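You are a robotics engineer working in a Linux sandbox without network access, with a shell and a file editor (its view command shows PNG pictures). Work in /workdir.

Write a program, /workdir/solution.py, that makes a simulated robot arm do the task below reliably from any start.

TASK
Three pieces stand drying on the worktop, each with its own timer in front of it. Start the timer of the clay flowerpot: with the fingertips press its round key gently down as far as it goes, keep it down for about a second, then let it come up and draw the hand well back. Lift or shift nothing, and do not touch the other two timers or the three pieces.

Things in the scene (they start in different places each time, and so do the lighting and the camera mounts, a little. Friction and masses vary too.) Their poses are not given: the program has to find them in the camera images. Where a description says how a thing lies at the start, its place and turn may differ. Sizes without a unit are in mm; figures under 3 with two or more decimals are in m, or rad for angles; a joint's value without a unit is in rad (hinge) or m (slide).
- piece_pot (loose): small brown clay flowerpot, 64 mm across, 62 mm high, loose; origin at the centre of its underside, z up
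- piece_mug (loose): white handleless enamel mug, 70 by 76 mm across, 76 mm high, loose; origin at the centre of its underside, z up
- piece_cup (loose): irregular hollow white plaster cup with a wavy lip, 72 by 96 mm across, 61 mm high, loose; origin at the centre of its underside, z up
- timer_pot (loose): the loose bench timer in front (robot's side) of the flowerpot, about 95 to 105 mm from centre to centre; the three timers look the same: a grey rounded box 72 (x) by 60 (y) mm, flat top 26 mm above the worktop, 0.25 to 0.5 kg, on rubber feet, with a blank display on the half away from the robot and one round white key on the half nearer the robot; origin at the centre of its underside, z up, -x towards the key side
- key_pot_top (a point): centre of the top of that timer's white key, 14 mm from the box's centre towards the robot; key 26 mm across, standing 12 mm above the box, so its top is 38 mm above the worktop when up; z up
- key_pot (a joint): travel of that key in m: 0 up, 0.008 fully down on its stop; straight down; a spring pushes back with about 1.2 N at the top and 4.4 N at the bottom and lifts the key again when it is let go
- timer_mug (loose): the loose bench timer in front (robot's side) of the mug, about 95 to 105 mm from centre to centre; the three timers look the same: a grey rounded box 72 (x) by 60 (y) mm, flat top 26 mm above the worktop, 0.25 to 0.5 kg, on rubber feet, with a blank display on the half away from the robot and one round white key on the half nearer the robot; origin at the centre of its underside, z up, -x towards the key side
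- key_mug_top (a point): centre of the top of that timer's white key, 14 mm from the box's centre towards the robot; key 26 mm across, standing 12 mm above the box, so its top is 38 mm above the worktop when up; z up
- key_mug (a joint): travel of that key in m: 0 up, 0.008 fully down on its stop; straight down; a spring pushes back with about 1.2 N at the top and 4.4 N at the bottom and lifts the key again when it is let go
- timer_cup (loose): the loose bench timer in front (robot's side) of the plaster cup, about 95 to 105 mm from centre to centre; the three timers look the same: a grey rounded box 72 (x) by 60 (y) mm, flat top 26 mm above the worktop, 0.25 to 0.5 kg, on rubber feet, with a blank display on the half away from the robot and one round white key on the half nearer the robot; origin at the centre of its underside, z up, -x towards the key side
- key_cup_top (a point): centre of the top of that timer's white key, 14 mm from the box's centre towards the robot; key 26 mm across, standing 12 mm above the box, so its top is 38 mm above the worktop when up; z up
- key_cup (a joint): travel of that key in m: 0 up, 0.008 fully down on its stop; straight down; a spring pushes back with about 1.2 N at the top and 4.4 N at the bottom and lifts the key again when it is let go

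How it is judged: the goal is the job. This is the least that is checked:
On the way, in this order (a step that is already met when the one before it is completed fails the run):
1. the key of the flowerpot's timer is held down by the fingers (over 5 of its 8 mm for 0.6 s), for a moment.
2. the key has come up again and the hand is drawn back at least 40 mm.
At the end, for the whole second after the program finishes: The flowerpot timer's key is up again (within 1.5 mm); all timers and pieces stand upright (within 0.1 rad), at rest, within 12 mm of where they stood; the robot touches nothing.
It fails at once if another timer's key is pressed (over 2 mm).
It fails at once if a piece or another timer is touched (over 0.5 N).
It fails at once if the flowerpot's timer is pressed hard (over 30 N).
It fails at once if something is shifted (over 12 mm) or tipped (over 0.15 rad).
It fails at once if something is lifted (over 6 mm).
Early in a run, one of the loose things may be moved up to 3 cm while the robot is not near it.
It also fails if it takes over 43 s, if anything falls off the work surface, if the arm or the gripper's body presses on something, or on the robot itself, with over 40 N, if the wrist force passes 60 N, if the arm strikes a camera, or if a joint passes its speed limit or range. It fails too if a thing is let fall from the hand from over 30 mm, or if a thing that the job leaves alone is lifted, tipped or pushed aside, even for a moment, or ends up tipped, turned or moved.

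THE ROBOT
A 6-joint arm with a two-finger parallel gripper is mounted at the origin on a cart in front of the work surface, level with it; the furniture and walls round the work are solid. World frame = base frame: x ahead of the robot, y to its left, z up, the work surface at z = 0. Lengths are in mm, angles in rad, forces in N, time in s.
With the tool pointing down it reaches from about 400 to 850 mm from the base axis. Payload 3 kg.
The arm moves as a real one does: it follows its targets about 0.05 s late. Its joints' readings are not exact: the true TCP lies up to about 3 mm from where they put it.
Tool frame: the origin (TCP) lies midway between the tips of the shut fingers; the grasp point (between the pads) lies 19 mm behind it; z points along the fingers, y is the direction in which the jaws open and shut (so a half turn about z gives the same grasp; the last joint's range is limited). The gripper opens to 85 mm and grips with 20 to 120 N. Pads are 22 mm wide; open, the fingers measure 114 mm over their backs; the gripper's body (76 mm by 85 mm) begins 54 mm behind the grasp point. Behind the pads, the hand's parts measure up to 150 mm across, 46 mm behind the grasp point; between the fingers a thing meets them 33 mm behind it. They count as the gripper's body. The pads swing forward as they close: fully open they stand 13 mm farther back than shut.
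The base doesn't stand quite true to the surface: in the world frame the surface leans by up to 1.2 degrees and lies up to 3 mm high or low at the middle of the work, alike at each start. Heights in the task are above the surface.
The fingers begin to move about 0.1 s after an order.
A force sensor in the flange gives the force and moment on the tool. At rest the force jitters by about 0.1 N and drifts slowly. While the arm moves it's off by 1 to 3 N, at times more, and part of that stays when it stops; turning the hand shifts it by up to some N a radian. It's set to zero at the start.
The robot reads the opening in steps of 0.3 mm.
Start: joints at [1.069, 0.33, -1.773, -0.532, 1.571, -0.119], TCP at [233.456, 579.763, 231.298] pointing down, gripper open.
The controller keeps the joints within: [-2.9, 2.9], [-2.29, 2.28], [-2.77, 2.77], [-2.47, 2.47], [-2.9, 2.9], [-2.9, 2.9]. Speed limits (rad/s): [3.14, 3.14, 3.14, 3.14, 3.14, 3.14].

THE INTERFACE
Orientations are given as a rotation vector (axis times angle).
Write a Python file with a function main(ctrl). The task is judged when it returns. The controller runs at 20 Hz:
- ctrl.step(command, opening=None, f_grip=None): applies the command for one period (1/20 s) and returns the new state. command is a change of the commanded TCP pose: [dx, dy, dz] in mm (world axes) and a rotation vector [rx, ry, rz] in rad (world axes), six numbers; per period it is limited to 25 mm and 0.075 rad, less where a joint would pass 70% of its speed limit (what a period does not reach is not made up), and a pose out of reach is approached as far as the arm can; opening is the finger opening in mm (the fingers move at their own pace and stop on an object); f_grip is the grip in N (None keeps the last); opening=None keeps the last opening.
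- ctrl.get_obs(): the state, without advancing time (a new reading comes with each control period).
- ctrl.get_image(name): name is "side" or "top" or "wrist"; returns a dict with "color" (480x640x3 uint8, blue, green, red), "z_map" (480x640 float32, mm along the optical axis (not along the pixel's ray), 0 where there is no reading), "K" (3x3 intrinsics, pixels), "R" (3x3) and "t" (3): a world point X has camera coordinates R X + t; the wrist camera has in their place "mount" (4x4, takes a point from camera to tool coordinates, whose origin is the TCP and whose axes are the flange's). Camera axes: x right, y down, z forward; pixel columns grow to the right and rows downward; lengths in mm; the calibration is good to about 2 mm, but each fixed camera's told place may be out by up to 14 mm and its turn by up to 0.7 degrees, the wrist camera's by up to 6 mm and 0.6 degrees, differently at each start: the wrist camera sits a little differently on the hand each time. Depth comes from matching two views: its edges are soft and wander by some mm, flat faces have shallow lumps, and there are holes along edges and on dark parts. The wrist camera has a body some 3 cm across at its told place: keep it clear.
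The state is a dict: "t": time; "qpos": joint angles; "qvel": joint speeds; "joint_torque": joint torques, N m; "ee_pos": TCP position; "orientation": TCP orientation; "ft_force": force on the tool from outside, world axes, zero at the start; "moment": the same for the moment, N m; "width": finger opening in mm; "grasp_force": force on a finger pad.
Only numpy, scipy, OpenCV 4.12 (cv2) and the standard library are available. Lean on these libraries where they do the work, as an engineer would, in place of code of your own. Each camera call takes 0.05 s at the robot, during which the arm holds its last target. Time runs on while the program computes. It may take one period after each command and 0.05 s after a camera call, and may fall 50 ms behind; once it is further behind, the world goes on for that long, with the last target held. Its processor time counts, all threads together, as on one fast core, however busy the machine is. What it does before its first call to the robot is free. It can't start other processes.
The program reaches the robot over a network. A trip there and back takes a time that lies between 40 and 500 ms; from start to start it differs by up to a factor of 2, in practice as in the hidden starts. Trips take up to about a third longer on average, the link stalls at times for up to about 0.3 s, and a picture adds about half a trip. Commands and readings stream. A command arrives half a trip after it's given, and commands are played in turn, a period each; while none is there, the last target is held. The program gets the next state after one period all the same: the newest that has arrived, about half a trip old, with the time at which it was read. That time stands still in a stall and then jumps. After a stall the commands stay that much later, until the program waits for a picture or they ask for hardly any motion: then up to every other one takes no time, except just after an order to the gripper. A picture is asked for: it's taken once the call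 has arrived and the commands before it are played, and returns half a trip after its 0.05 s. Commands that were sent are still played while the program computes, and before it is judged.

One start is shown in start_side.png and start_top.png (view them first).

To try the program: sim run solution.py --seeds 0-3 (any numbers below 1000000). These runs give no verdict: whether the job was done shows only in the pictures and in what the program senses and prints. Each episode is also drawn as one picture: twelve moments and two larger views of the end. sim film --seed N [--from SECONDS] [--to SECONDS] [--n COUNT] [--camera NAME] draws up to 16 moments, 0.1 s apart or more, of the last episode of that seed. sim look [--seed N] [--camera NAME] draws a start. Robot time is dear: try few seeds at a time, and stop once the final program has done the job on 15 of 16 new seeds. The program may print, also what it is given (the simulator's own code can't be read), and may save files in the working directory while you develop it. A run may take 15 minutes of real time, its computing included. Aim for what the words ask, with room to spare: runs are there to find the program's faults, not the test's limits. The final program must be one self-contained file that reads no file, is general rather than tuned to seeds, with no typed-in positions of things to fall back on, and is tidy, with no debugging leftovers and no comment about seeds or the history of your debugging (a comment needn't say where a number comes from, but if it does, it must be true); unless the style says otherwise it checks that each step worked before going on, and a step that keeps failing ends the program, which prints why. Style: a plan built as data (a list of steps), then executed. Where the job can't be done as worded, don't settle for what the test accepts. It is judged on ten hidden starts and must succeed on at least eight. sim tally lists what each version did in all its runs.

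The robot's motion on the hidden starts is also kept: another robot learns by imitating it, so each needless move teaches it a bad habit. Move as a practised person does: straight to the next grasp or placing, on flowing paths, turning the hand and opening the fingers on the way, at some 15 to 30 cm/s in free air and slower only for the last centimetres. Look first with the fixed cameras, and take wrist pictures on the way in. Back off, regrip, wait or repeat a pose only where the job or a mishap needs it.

View /workdir/start_side.png

View /workdir/start_top.png

```bash
cd /workdir; ls -la; sim --help; sim run --help; sim look --help; sim film --help; nproc; python3 -c "import matplotlib; print(matplotlib.__version__)"
```

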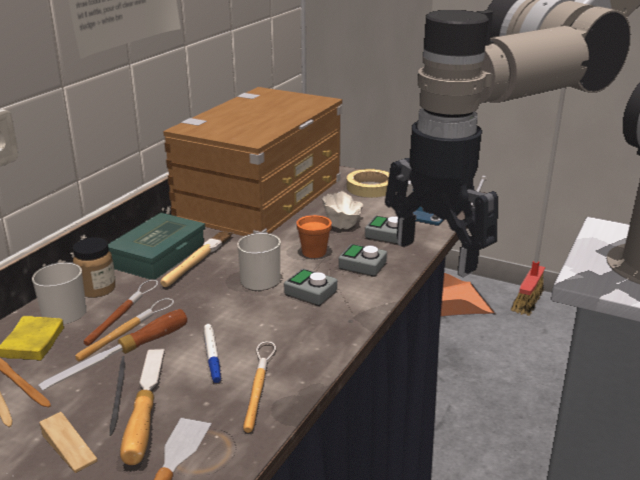

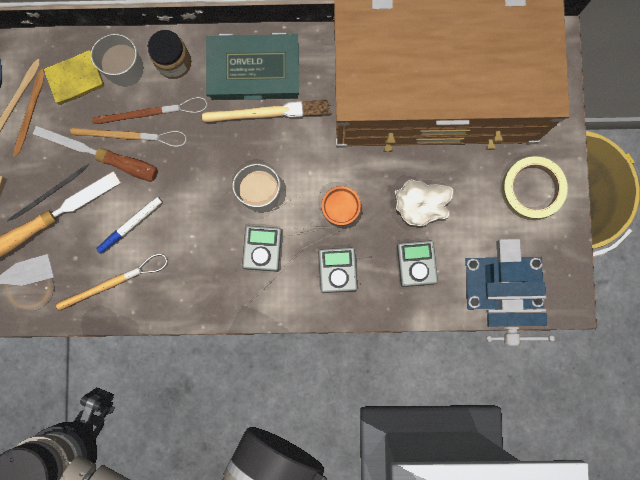

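```text
total 884
drwxr-xr-x  3 agent agent   4096 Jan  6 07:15 .
drwxr-xr-x 23 root  root    4096 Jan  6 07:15 ..
drwxr-xr-x  2 agent agent   4096 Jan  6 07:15 pics
-rw-r--r--  1 agent agent 421413 Jan  1  1970 start_side.png
-rw-r--r--  1 agent agent 469169 Jan  1  1970 start_top.png
usage: sim [-h] {run,look,film,tally} ...

positional arguments:
  {run,look,film,tally}

options:
  -h, --help            show this help message and exit
usage: sim run [-h] [--seeds SEEDS] [--film] program

positional arguments:
  program

options:
  -h, --help     show this help message and exit
  --seeds SEEDS
  --film
usage: sim look [-h] [--seed SEED] [--camera CAMERA]

options:
  -h, --help       show this help message and exit
  --seed SEED
  --camera CAMERA
usage: sim film [-h] [--seed SEED] [--from START] [--to STOP] [--n N]
                [--camera CAMERA]

options:
  -h, --help       show this help message and exit
  --seed SEED
  --from START
  --to STOP
  --n N
  --camera CAMERA
4
Traceback (most recent call last):
  File "<string>", line 1, in <module>
    import matplotlib; print(matplotlib.__version__)
    ^^^^^^^^^^^^^^^^^
ModuleNotFoundError: No module named 'matplotlib'
```

```bash
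cd /workdir; for s in 1 2 3 4 5 6; do sim look --seed $s --camera top; done; sim look --seed 1 --camera wrist; sim look --seed 1; ls pics; sim tally
```

```text
picture: /workdir/pics/look_1.png
picture: /workdir/pics/look_2.png
picture: /workdir/pics/look_3.png
picture: /workdir/pics/look_4.png
picture: /workdir/pics/look_5.png
picture: /workdir/pics/look_6.png
picture: /workdir/pics/look_7.png
picture: /workdir/pics/look_8.png
look_1.png
look_2.png
look_3.png
look_4.png
look_5.png
look_6.png
look_7.png
look_8.png
no runs yet
```

```bash
cd /workdir; python3 -c "
import cv2,numpy as np
im=[cv2.imread(f'pics/look_{i}.png') for i in range(1,9)]
print([i.shape for i in im])
im=[cv2.resize(i,(640,480)) for i in im]
cv2.imwrite('m.png',np.vstack([np.hstack(im[0:3]),np.hstack(im[3:6]),np.hstack(im[6:8]+[im[0]*0])]))"
```

View /workdir/m.png

```text
[(480, 640, 3), (480, 640, 3), (480, 640, 3), (480, 640, 3), (480, 640, 3), (480, 640, 3), (480, 640, 3), (480, 640, 3)]
```

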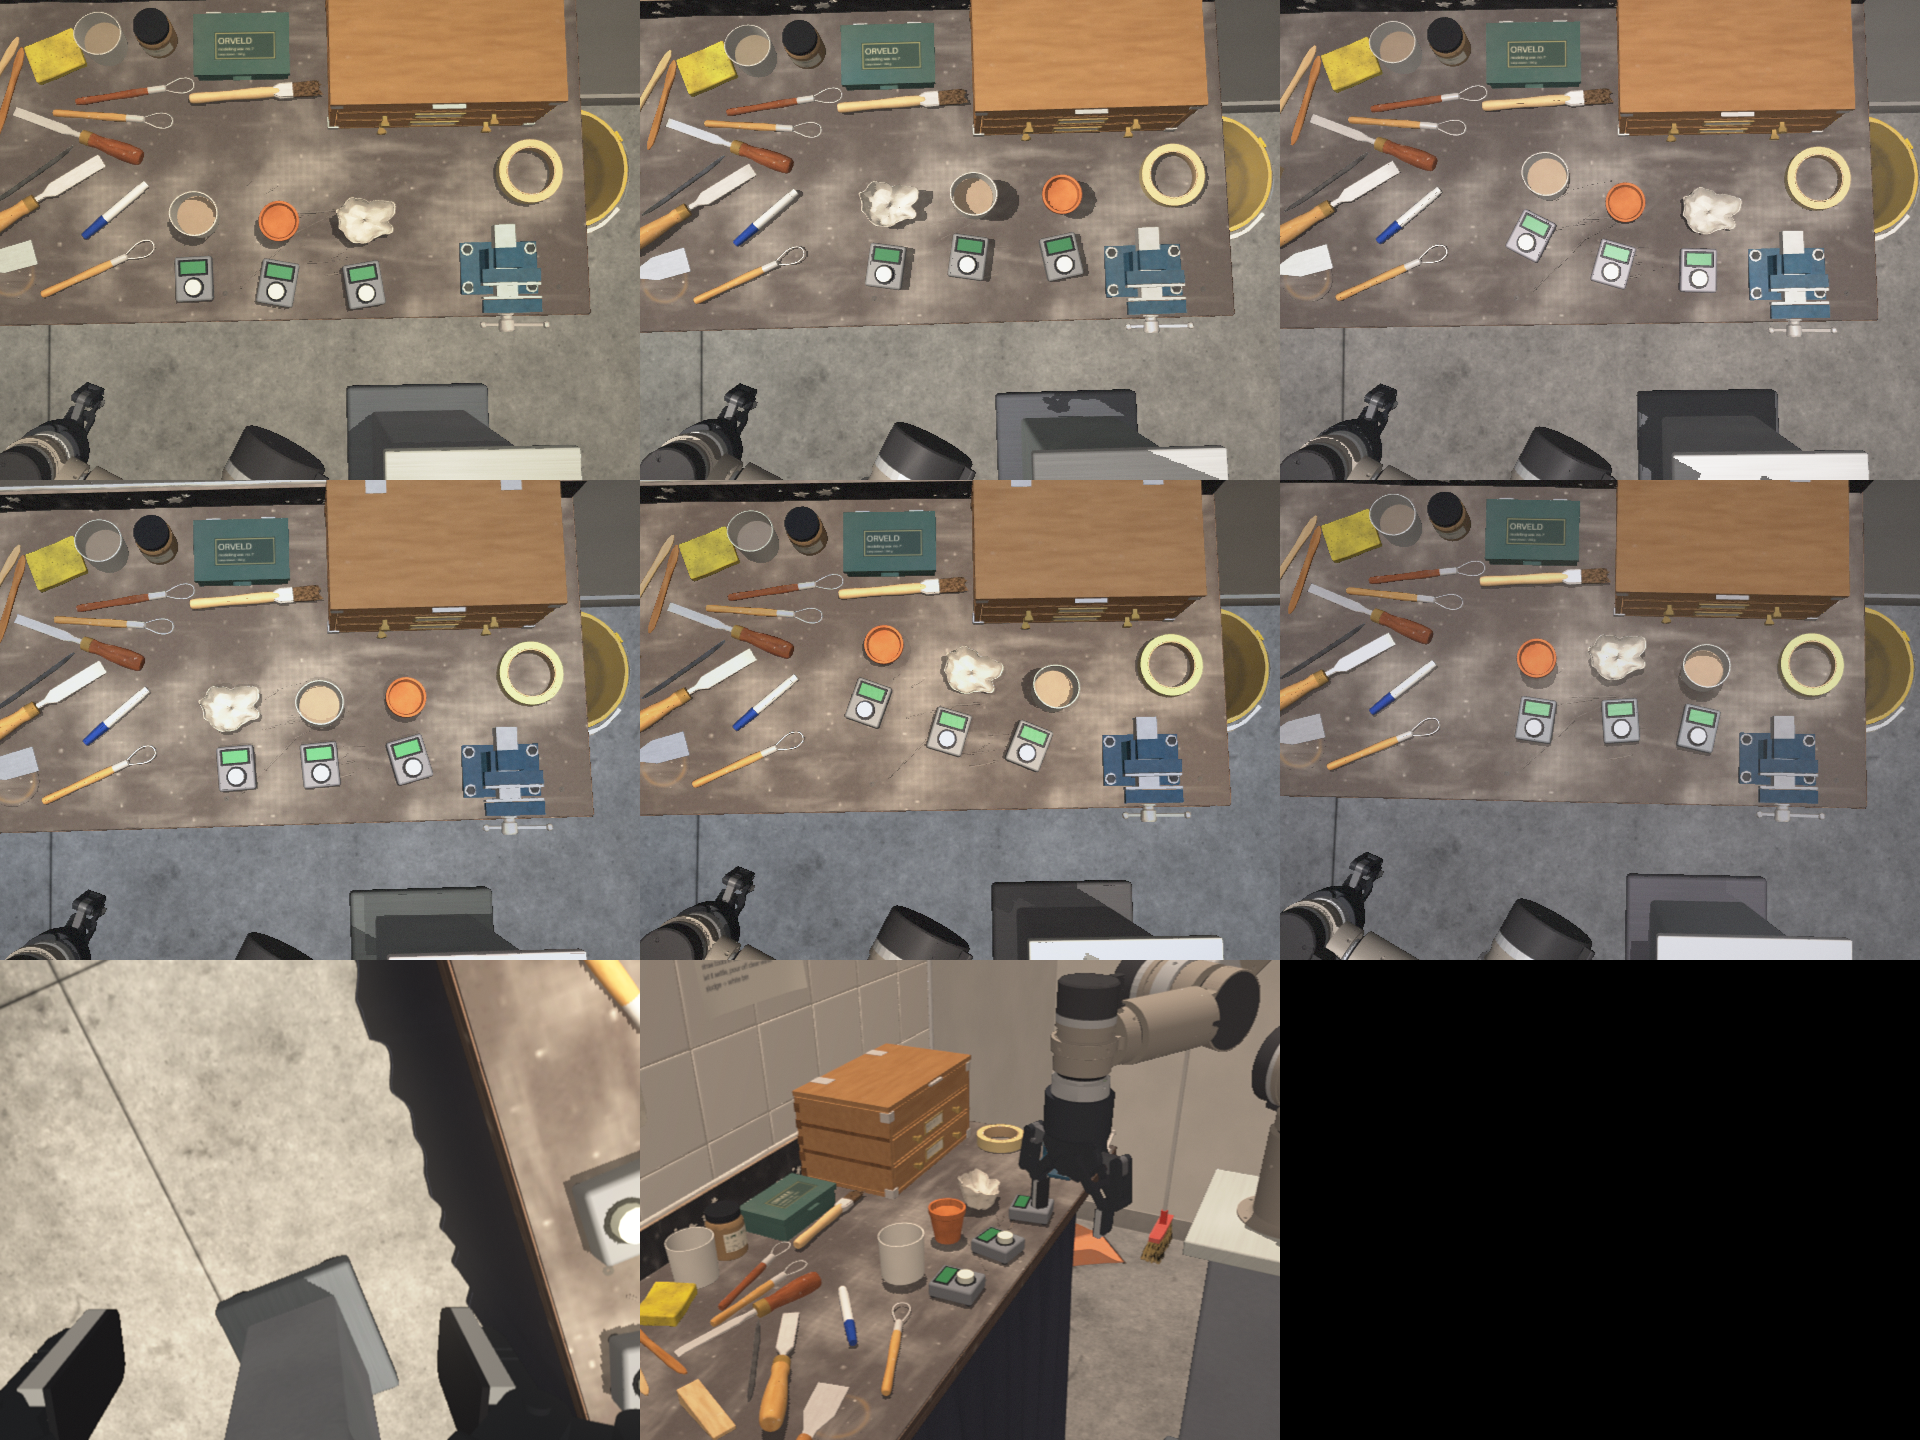

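```bash
cd /workdir; mkdir -p d; cat > dump.py <<'E'
import pickle, time, numpy as np, os
def main(ctrl):
    o=ctrl.get_obs(); print(o)
    D={'obs':o}
    for n in ('top','side','wrist'):
        D[n]=ctrl.get_image(n); print(n, ctrl.get_obs()['t'], {k:np.round(v,3).tolist() for k,v in D[n].items() if k not in('color','z_map')})
    i=len([f for f in os.listdir('d') if f.startswith('s')])
    pickle.dump(D,open(f'd/s{i}_{int(D["top"]["color"].sum())}.pk','wb'))
E
sim run dump.py --seeds 1-4; ls d
```

```text
seed 1: ran (1.82 s)
  peaks (forces smoothed over 0.04 s; joint_speed as a share of its limit): {'wrist_N': 0.03, 'joint_speed': 0.0}
  printed:
    {'t': 0.0, 'qpos': array([ 1.06921952,  0.3303859 , -1.77328128, -0.53167296,  1.57080409,
           -0.11899885]), 'qvel': array([-5.58032282e-04,  6.23241231e-04, -2.42963854e-03,  2.37286512e-05,
            3.55716837e-03,  2.68542738e-03]), 'joint_torque': array([-7.85829199e-01, -4.92304036e+01,  2.81113980e+01, -5.64370741e+00,
           -1.10748502e-02,  6.89819602e-03]), 'ee_pos': array([233.21138509, 579.60149587, 230.72835664]), 'orientation': array([ 2.60282412e+00,  1.75826872e+00, -1.67852440e-03]), 'ft_force': array([0., 0., 0.]), 'moment': array([0.00630701, 0.00420443, 0.00237655]), 'grasp_force': 0.0, 'width': 85.488}
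    top 0.1333 {'K': [[825.329, 0.0, 309.67], [0.0, 825.329, 226.414], [0.0, 0.0, 1.0]], 'R': [[-0.019, -1.0, -0.005], [-0.998, 0.019, -0.061], [0.061, 0.004, -0.998]], 't': [300.597, 500.023, 1325.892]}
    side 0.3083 {'K': [[763.343, 0.0, 323.007], [0.0, 763.343, 240.35], [0.0, 0.0, 1.0]], 'R': [[-0.902, -0.432, 0.012], [-0.217, 0.429, -0.877], [0.374, -0.793, -0.48]], 't': [577.327, 36.099, 1380.391]}
    wrist 0.475 {'K': [[534.984, 0.0, 319.532], [0.0, 534.984, 245.225], [0.0, 0.0, 1.0]], 'mount': [[-0.0, -0.957, -0.289, 74.936], [1.0, -0.001, 0.001, 6.483], [-0.002, -0.289, 0.957, -143.681], [0.0, 0.0, 0.0, 1.0]]}
seed 2: ran (1.89 s)
  peaks (forces smoothed over 0.04 s; joint_speed as a share of its limit): {'wrist_N': 0.03, 'joint_speed': 0.0}
  printed:
    {'t': 0.0, 'qpos': array([ 1.06922251,  0.33038597, -1.77327985, -0.53167096,  1.57080167,
           -0.11899707]), 'qvel': array([-0.00093316, -0.00125492,  0.00205211,  0.00123429,  0.00209957,
           -0.00215128]), 'joint_torque': array([-7.87410075e-01, -4.92369379e+01,  2.81074394e+01, -5.64495606e+00,
           -1.85937115e-02, -5.34464022e-03]), 'ee_pos': array([233.2101797 , 579.60201169, 230.72856336]), 'orientation': array([ 2.60282104e+00,  1.75826892e+00, -1.67769536e-03]), 'ft_force': array([0., 0., 0.]), 'moment': array([-9.68198312e-05,  9.16271441e-04,  6.90954294e-04]), 'grasp_force': 0.0, 'width': 85.488}
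    top 0.15 {'K': [[825.329, 0.0, 309.67], [0.0, 825.329, 226.414], [0.0, 0.0, 1.0]], 'R': [[-0.031, -0.999, -0.012], [-0.996, 0.032, -0.086], [0.086, 0.01, -0.996]], 't': [304.486, 526.18, 1349.6]}
    side 0.3417 {'K': [[763.343, 0.0, 323.007], [0.0, 763.343, 240.35], [0.0, 0.0, 1.0]], 'R': [[-0.89, -0.455, -0.014], [-0.206, 0.428, -0.88], [0.406, -0.78, -0.475]], 't': [632.042, 36.645, 1354.334]}
    wrist 0.5417 {'K': [[534.984, 0.0, 319.532], [0.0, 534.984, 245.225], [0.0, 0.0, 1.0]], 'mount': [[-0.0, -0.957, -0.289, 74.937], [1.0, -0.001, 0.001, 6.483], [-0.002, -0.289, 0.957, -143.68], [0.0, 0.0, 0.0, 1.0]]}
seed 3: ran (1.72 s)
  peaks (forces smoothed over 0.04 s; joint_speed as a share of its limit): {'wrist_N': 0.03, 'joint_speed': 0.0}
  printed:
    {'t': 0.0, 'qpos': array([ 1.06922036,  0.33038557, -1.77328207, -0.53167121,  1.57080707,
           -0.11900001]), 'qvel': array([-0.00142856,  0.00159597,  0.00046836,  0.00183309, -0.00031745,
           -0.00144485]), 'joint_torque': array([-7.93614394e-01, -4.92479161e+01,  2.81057694e+01, -5.63663955e+00,
           -1.50956613e-02, -1.06795120e-03]), 'ee_pos': array([233.20997624, 579.60141264, 230.72775488]), 'orientation': array([ 2.60282372e+00,  1.75827224e+00, -1.68376474e-03]), 'ft_force': array([0., 0., 0.]), 'moment': array([-0.00496516,  0.00077768,  0.00378507]), 'grasp_force': 0.0, 'width': 85.488}
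    top 0.1167 {'K': [[825.329, 0.0, 309.67], [0.0, 825.329, 226.414], [0.0, 0.0, 1.0]], 'R': [[-0.012, -1.0, -0.004], [-0.998, 0.012, -0.069], [0.069, 0.003, -0.998]], 't': [285.337, 522.31, 1352.505]}
    side 0.2583 {'K': [[763.343, 0.0, 323.007], [0.0, 763.343, 240.35], [0.0, 0.0, 1.0]], 'R': [[-0.875, -0.482, 0.042], [-0.261, 0.397, -0.88], [0.408, -0.781, -0.473]], 't': [607.376, 72.049, 1364.432]}
    wrist 0.4 {'K': [[534.984, 0.0, 319.532], [0.0, 534.984, 245.225], [0.0, 0.0, 1.0]], 'mount': [[-0.0, -0.957, -0.289, 74.935], [1.0, -0.001, 0.001, 6.478], [-0.002, -0.289, 0.957, -143.68], [0.0, 0.0, 0.0, 1.0]]}
seed 4: ran (1.78 s)
  peaks (forces smoothed over 0.04 s; joint_speed as a share of its limit): {'wrist_N': 0.03, 'joint_speed': 0.0}
  printed:
    {'t': 0.0, 'qpos': array([ 1.06922004,  0.33038599, -1.77328048, -0.53166943,  1.57080455,
           -0.11900017]), 'qvel': array([-0.00031084,  0.00080529, -0.00071648, -0.00119383, -0.00111161,
            0.00077622]), 'joint_torque': array([-7.88702851e-01, -4.92426895e+01,  2.81057362e+01, -5.64201640e+00,
           -2.52231273e-02, -4.06138912e-03]), 'ee_pos': array([233.21075148, 579.60123347, 230.72788353]), 'orientation': array([ 2.60282177e+00,  1.75827062e+00, -1.68279737e-03]), 'ft_force': array([0., 0., 0.]), 'moment': array([ 0.00088078, -0.00164735,  0.00770881]), 'grasp_force': 0.0, 'width': 85.488}
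    top 0.1167 {'K': [[825.329, 0.0, 309.67], [0.0, 825.329, 226.414], [0.0, 0.0, 1.0]], 'R': [[-0.038, -0.999, -0.0], [-0.995, 0.038, -0.087], [0.087, -0.003, -0.996]], 't': [299.376, 532.18, 1306.948]}
    side 0.2917 {'K': [[763.343, 0.0, 323.007], [0.0, 763.343, 240.35], [0.0, 0.0, 1.0]], 'R': [[-0.88, -0.473, 0.04], [-0.254, 0.397, -0.882], [0.401, -0.786, -0.47]], 't': [601.773, 80.364, 1367.029]}
    wrist 0.45 {'K': [[534.984, 0.0, 319.532], [0.0, 534.984, 245.225], [0.0, 0.0, 1.0]], 'mount': [[-0.0, -0.957, -0.289, 74.937], [1.0, -0.001, 0.001, 6.486], [-0.002, -0.289, 0.957, -143.682], [0.0, 0.0, 0.0, 1.0]]}
4 run
s0_113014034.pk
s1_111897062.pk
s2_114711342.pk
s3_114609747.pk
```

```bash
cd /workdir; cat > v.py <<'E'
import pickle,glob,cv2,numpy as np
from scipy.spatial.transform import Rotation as Rot
rows=[]
for f in sorted(glob.glob('d/s*.pk')):
    D=pickle.load(open(f,'rb')); im=D['top']
    v,u=np.mgrid[:480,:640]; K=im['K']; z=im['z_map']
    P=np.stack([(u-K[0,2])/K[0,0]*z,(v-K[1,2])/K[1,1]*z,z],-1)
    W=(P-im['t'])@im['R']
    h=np.clip((W[...,2]+20)/110*255,0,255).astype(np.uint8); c=cv2.applyColorMap(h,cv2.COLORMAP_TURBO); c[z==0]=0
    sl=np.s_[130:340,150:560]
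    rows.append(cv2.resize(np.hstack([im['color'][sl],c[sl]]),None,fx=2,fy=2,interpolation=cv2.INTER_NEAREST))
    print(W[200,200],W[300,200],W[300,450],W[160,450], -im['R'].T@im['t'])
print(Rot.from_rotvec(D['obs']['orientation']).as_matrix().round(3), -D['side']['R'].T@D['side']['t'])
cv2.imwrite('m.png',np.vstack(rows))
E
python3 v.py
```

View /workdir/m.png

```text
[574.82934737 464.53612676  -7.38452403] [ 4.05861918e+02  4.64086070e+02 -2.95288260e-01] [400.70085993  45.04437164  -4.46901745] [637.29278371  39.50465113  -3.82854009] [ 431.61809048  274.54084754 1386.30037369]
[551.59914835 467.92217268  23.15261325] [389.59660669 472.03003591   6.10807088] [381.48666032  62.65196832  -7.5463946 ] [614.72646967  53.94482318 -18.72829121] [ 423.40297985  285.97454526 1355.47731138]
[587.4093284  471.90794974   9.77123193] [419.07785652 474.66758706  13.24893614] [406.21257008  57.18340627   4.2331673 ] [642.97104388  46.20476876   2.65121647] [ 417.43510049  274.43425313 1393.35204126]
[596.41807205 458.21720345  -5.99973072] [431.87067499 461.29756785   3.57669804] [416.3346907   53.55681893  -9.79864572] [649.15215641  40.07482644 -16.64055075] [ 427.09654503  283.05461749 1348.48951807]
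[[ 0.373  0.928 -0.001]
 [ 0.928 -0.373 -0.001]
 [-0.001 -0.    -1.   ]] [1.17536772e+00 1.32768230e+03 6.88923743e+02]
```

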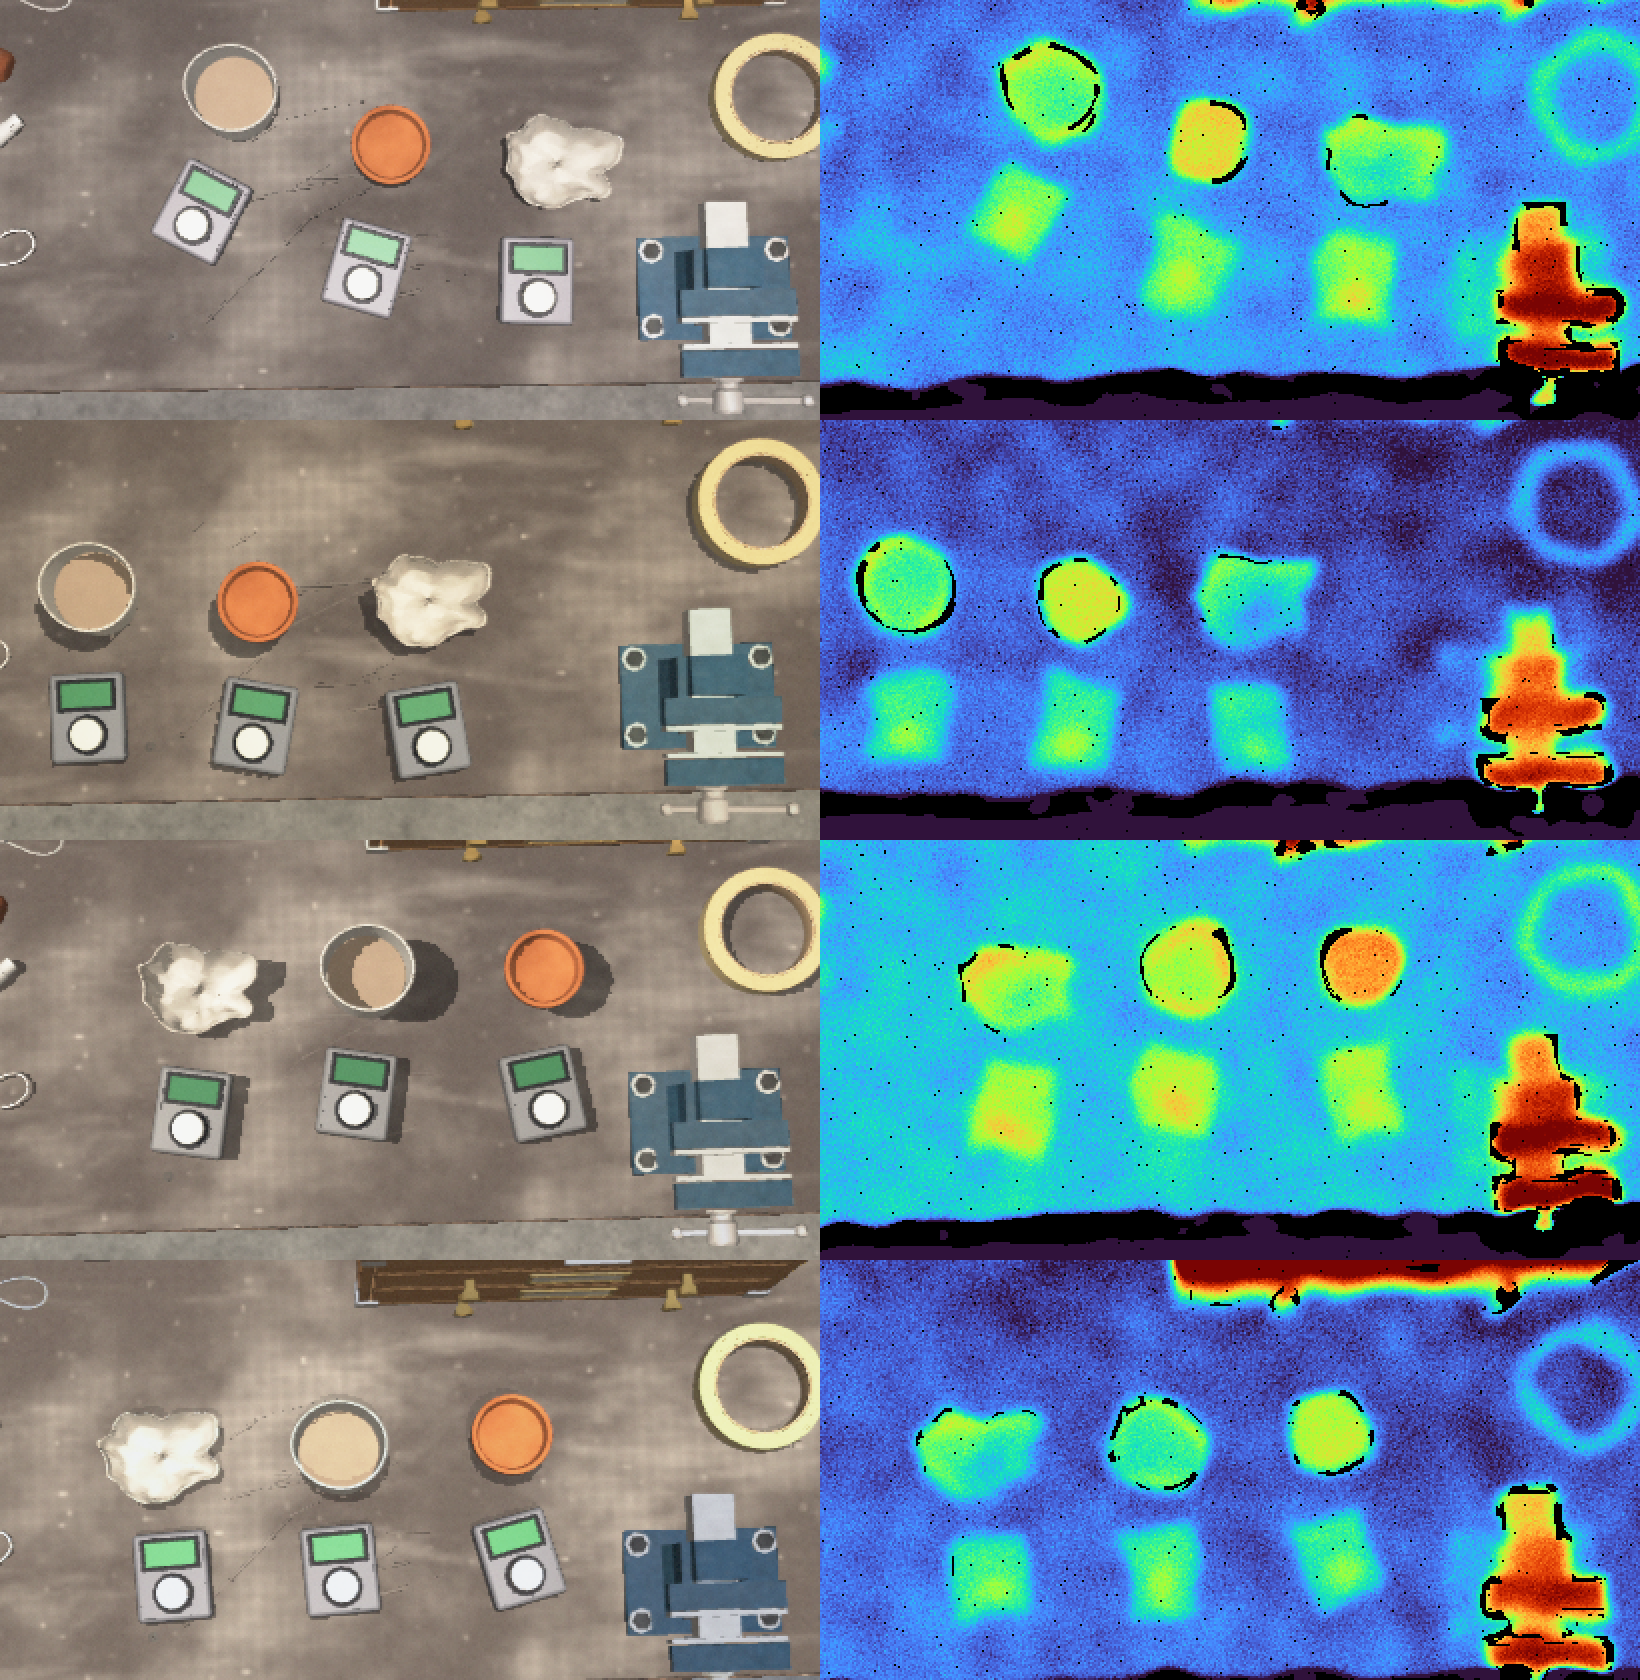

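```bash
cd /workdir; cat > p.py <<'E'
import pickle,glob,cv2,numpy as np
for f in sorted(glob.glob('d/s*.pk')):
    D=pickle.load(open(f,'rb')); im=D['top']
    hsv=cv2.cvtColor(im['color'],cv2.COLOR_BGR2HSV)
    for name,m in (('or',cv2.inRange(hsv,(3,120,90),(18,255,255))),('gr',cv2.inRange(hsv,(50,45,70),(80,255,255))),('wh',cv2.inRange(hsv,(0,0,190),(180,50,255)))):
        m=cv2.morphologyEx(m,cv2.MORPH_OPEN,np.ones((3,3)))
        n,l,s,c=cv2.connectedComponentsWithStats(m)
        for i in range(1,n):
            if 120<s[i,4]<2000 and 150<c[i,0]<460 and 130<c[i,1]<330: print(f[:4],name,s[i],np.percentile(hsv[l==i],[5,50,95],axis=0).T.tolist())
E
python3 p.py
cat > explore.py <<'E'
import pickle, numpy as np, cv2
from scipy.spatial.transform import Rotation as Rot
def back(im,px,h):
    R,t,K=im['R'],im['t'],im['K']; c=-R.T@t; d=R.T@np.linalg.solve(K,[*px,1]); return c+d*(h-c[2])/d[2]
def blobs(m,lo,hi):
    m=cv2.morphologyEx(m,cv2.MORPH_OPEN,np.ones((3,3)))
    n,l,s,c=cv2.connectedComponentsWithStats(m)
    return [c[i] for i in range(1,n) if lo<s[i,4]<hi and .75<s[i,2]/s[i,3]<1.33 and s[i,4]>.6*s[i,2]*s[i,3]]
def main(ctrl):
    D={'w':[],'log':[]}
    top=ctrl.get_image('top'); D['top']=top
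    hsv=cv2.cvtColor(top['color'],cv2.COLOR_BGR2HSV)
    pot=back(top,blobs(cv2.inRange(hsv,(3,120,90),(18,255,255)),800,1700)[0],62)
    keys=[back(top,c,38) for c in blobs(cv2.inRange(hsv,(0,0,190),(180,50,255)),150,300)]
    key=min(keys,key=lambda k:np.linalg.norm(k[:2]+[114,0]-pot[:2])); print(pot,keys,key)
    o=ctrl.get_obs(); cmd=o['ee_pos'].copy(); R0=Rot.from_rotvec(o['orientation'])
    yaw=np.arctan2(key[1],key[0]); c,s=np.cos(yaw),np.sin(yaw)
    R1=Rot.from_matrix([[c,s,0],[s,-c,0],[0,0,-1]]); rv=(R1*R0.inv()).as_rotvec()
    def step(d,r=np.zeros(3)):
        nonlocal cmd
        cmd=cmd+d; o=ctrl.step([*d,*r],opening=0); D['log'].append((cmd.copy(),o)); return o
    def move(p,T,r=np.zeros(3)):
        u=np.linspace(0,1,int(T*20)+1); s=u*u*(3-2*u); d=p-cmd
        for ds in np.diff(s): step(d*ds,r*ds)
    def pic():
        im=ctrl.get_image('wrist'); o=ctrl.get_obs(); D['w'].append((im,o)); return im,o
    move(key+[-15*c,-15*s,100],2.6,rv)
    im,o=pic()
    T=np.eye(4); T[:3,:3]=Rot.from_rotvec(o['orientation']).as_matrix(); T[:3,3]=o['ee_pos']; T=np.linalg.inv(T@im['mount'])
    w=dict(im,R=T[:3,:3],t=T[:3,3]); hsv=cv2.cvtColor(im['color'],cv2.COLOR_BGR2HSV)
    ks=[back(w,c,38) for c in blobs(cv2.inRange(hsv,(0,0,215),(180,60,255)),1800,3600)]; print(ks)
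    if ks:
        key=min(ks,key=lambda k:np.linalg.norm(k-key))
        move(key+[0,0,60],.7); pic()
        move(key+[0,0,12],.8); pic()
        f0=np.mean([step(np.zeros(3))['ft_force'][2] for _ in range(5)]); 
        for i in range(200):
            o=step(np.array([0,0,-.5 if cmd[2]>37 else -.15]))
            if o['ft_force'][2]-f0>9: break
        for _ in range(15): step(np.zeros(3))
        pic()
        move(cmd+[0,0,12],.8); move(cmd+[0,0,110],1); pic()
    pickle.dump(D,open(f'd/e_{int(top["color"].sum())}.pk','wb'))
E
sim run explore.py --seeds 2-3; ls d pics
```

```text
d/s0 or [ 326  183   39   39 1234] [[10.0, 11.0, 12.0], [155.0, 161.0, 165.0], [151.0, 227.0, 236.0]]
d/s0 gr [243 216  25  19 282] [[63.0, 64.0, 65.0], [56.0, 63.0, 67.0], [177.1, 215.0, 219.0]]
d/s0 gr [324 245  25  16 281] [[63.0, 64.0, 66.0], [49.0, 53.0, 57.0], [189.0, 226.0, 227.0]]
d/s0 gr [407 253  24  12 281] [[63.0, 64.0, 66.0], [60.0, 66.0, 69.0], [172.0, 213.0, 216.0]]
d/s0 wh [ 405  191   57   43 1641] [[15.0, 18.0, 20.0], [16.0, 26.0, 39.0], [194.0, 229.0, 242.0]]
d/s0 wh [228 227  18  23 177] [[0.0, 170.0, 177.0], [8.0, 11.0, 12.0], [202.6, 212.0, 215.0]]
d/s0 wh [238 235  16  15 186] [[15.0, 30.0, 30.0], [1.0, 2.0, 18.5], [220.25, 247.0, 247.0]]
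d/s0 wh [245 236  20  24 195] [[112.00000000000017, 170.0, 175.0], [6.0, 7.0, 11.0], [199.7, 218.0, 221.0]]
d/s0 wh [313 257  15  24 189] [[162.0, 170.0, 175.0], [6.0, 7.0, 11.0], [207.4, 218.0, 220.0]]
d/s0 wh [332 263  18  24 196] [[0.0, 170.0, 175.0], [6.0, 7.0, 11.0], [202.75, 218.0, 220.0]]
d/s0 wh [324 264  15  15 186] [[0.0, 30.0, 30.0], [0.0, 1.0, 16.5], [220.25, 247.0, 247.0]]
d/s0 wh [402 267  11  23 198] [[160.0, 168.0, 175.0], [6.0, 8.0, 11.0], [202.7, 217.0, 219.0]]
d/s0 wh [424 268  11  23 188] [[163.0, 169.0, 173.65], [9.0, 11.0, 12.0], [198.0, 209.0, 213.0]]
d/s0 wh [412 271  15  15 186] [[15.0, 30.0, 30.0], [1.0, 2.0, 16.0], [228.0, 247.0, 247.0]]
d/s1 or [ 259  201   40   40 1290] [[10.0, 11.0, 12.0], [161.0, 168.0, 173.0], [141.0, 228.0, 236.0]]
d/s1 gr [180 261  26  13 325] [[62.2, 64.0, 65.0], [71.0, 103.0, 106.0], [92.2, 160.0, 164.0]]
d/s1 gr [267 264  26  16 322] [[62.0, 64.0, 65.0], [64.0, 98.0, 101.0], [97.05, 170.0, 173.0]]
d/s1 gr [349 266  27  16 320] [[62.0, 64.0, 64.0], [69.95, 96.0, 99.0], [101.95, 176.0, 178.05]]
d/s1 wh [ 341  205   49   36 1051] [[20.0, 21.0, 23.0], [26.0, 38.0, 49.0], [224.0, 238.0, 244.0]]
d/s1 wh [185 280  16  15 192] [[26.0, 26.0, 28.0], [15.0, 17.0, 34.44999999999999], [226.55, 244.0, 245.0]]
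d/s1 wh [268 284  16  15 190] [[26.0, 28.0, 28.0], [14.0, 16.0, 34.0], [228.45, 245.0, 245.0]]
d/s1 wh [359 286  15  15 187] [[26.0, 28.0, 28.0], [14.0, 15.0, 26.0], [234.6, 245.0, 245.0]]
d/s2 or [ 402  175   40   39 1249] [[10.0, 11.0, 12.0], [155.0, 164.0, 170.0], [132.0, 230.0, 242.0]]
d/s2 gr [317 238  26  15 299] [[65.0, 66.0, 67.0], [63.9, 100.0, 105.0], [99.8, 151.0, 154.0]]
d/s2 gr [406 238  27  16 307] [[65.0, 66.0, 67.0], [70.0, 106.0, 110.0], [95.9, 148.0, 151.0]]
d/s2 gr [234 248  26  14 299] [[64.0, 65.0, 66.0], [62.8, 98.0, 102.0], [108.9, 158.0, 161.0]]
d/s2 wh [ 229  186   49   41 1408] [[17.0, 20.0, 24.0], [12.0, 29.0, 45.0], [198.0, 235.0, 246.0]]
d/s2 wh [320 257  15  15 184] [[22.0, 30.0, 45.0], [2.0, 2.0, 14.0], [221.35, 246.0, 247.0]]
d/s2 wh [417 257  15  15 183] [[22.0, 30.0, 30.0], [2.0, 3.0, 12.800000000000011], [233.4, 246.0, 246.0]]
d/s2 wh [227 262  11  22 144] [[13.0, 16.0, 20.0], [17.0, 19.0, 21.0], [190.0, 193.0, 196.0]]
d/s2 wh [236 267  15  15 185] [[23.200000000000003, 45.0, 60.0], [1.0, 2.0, 13.799999999999983], [238.4, 247.0, 247.0]]
d/s3 or [ 386  197   40   40 1283] [[10.0, 13.0, 14.0], [151.0, 160.0, 168.0], [151.10000000000002, 238.0, 239.0]]
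d/s3 gr [394 260  26  18 320] [[64.0, 65.0, 66.0], [72.0, 102.0, 105.0], [131.8, 216.0, 219.0]]
d/s3 gr [306 266  26  15 327] [[64.0, 65.0, 66.0], [65.0, 94.0, 97.0], [119.6, 223.0, 225.0]]
d/s3 gr [222 270  26  14 328] [[64.0, 65.0, 66.0], [71.0, 96.0, 99.0], [117.0, 221.0, 224.0]]
d/s3 wh [ 261  178   74   64 1681] [[14.0, 16.0, 17.0], [40.0, 43.0, 46.0], [191.0, 198.0, 208.0]]
d/s3 wh [ 203  207   56   44 1834] [[17.0, 23.0, 60.0], [3.0, 20.0, 44.0], [197.0, 239.0, 242.0]]
d/s3 wh [394 279  15  23 176] [[0.0, 6.0, 175.25], [5.0, 8.0, 10.0], [195.0, 199.0, 202.0]]
d/s3 wh [327 281  11  23 166] [[0.0, 6.0, 175.0], [5.0, 8.0, 9.0], [194.0, 199.0, 201.0]]
d/s3 wh [406 280  15  15 188] [[102.0, 105.0, 109.65], [4.0, 5.0, 7.0], [231.0, 244.0, 244.0]]
d/s3 wh [304 283  13  23 187] [[0.0, 5.0, 176.0], [6.0, 8.0, 10.0], [198.0, 202.0, 205.0]]
d/s3 wh [242 284  12  24 173] [[0.0, 5.0, 175.0], [5.0, 8.0, 9.0], [194.2, 201.0, 205.0]]
d/s3 wh [220 286  12  23 178] [[0.0, 8.0, 176.0], [5.0, 8.0, 10.0], [193.0, 197.0, 201.0]]
d/s3 wh [313 286  16  15 193] [[102.0, 105.0, 113.0], [3.0, 5.0, 7.0], [229.6, 244.0, 245.0]]
d/s3 wh [228 289  16  15 195] [[102.0, 105.0, 113.0], [4.0, 5.0, 8.299999999999983], [216.0, 244.0, 244.29999999999998]]
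d/s3 wh [262 298  19  21 167] [[14.0, 16.0, 18.0], [40.0, 43.0, 45.69999999999999], [190.0, 194.0, 200.0]]
seed 2: ran (13.68 s)
  peaks (forces smoothed over 0.04 s; joint_speed as a share of its limit): {'wrist_N': 18.92, 'joint_speed': 0.25}
  printed:
    [579.42856265 104.29777977  62.        ] [array([750.22458105, 313.89687954,  38.        ]), array([471.19375622, 261.59404759,  38.        ]), array([466.69572316, 102.11773535,  38.        ]), array([459.69326864, 399.31469863,  38.        ])] [466.69572316 102.11773535  38.        ]
    [array([456.15130077,  94.77246033,  38.        ])]
seed 3: ran (4.19 s)
  peaks (forces smoothed over 0.04 s; joint_speed as a share of its limit): {'wrist_N': 0.66, 'joint_speed': 0.14}
  printed:
    [561.65217029 221.382603    62.        ] [array([738.8640734 , 300.53796335,  38.        ]), array([500.41206201, 384.00295661,  38.        ]), array([450.73392776, 245.25491308,  38.        ]), array([437.71122911, 101.52085494,  38.        ])] [450.73392776 245.25491308  38.        ]
    []
seed 2 drawn, picture: /workdir/pics/film_6_2.png
seed 3 drawn, picture: /workdir/pics/film_6_3.png
2 run
d:
e_113014034.pk
e_114711342.pk
s0_113014034.pk
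s1_111897062.pk
s2_114711342.pk
s3_114609747.pk

pics:
film_6_2.png
film_6_3.png
look_1.png
look_2.png
look_3.png
look_4.png
look_5.png
look_6.png
look_7.png
look_8.png
```

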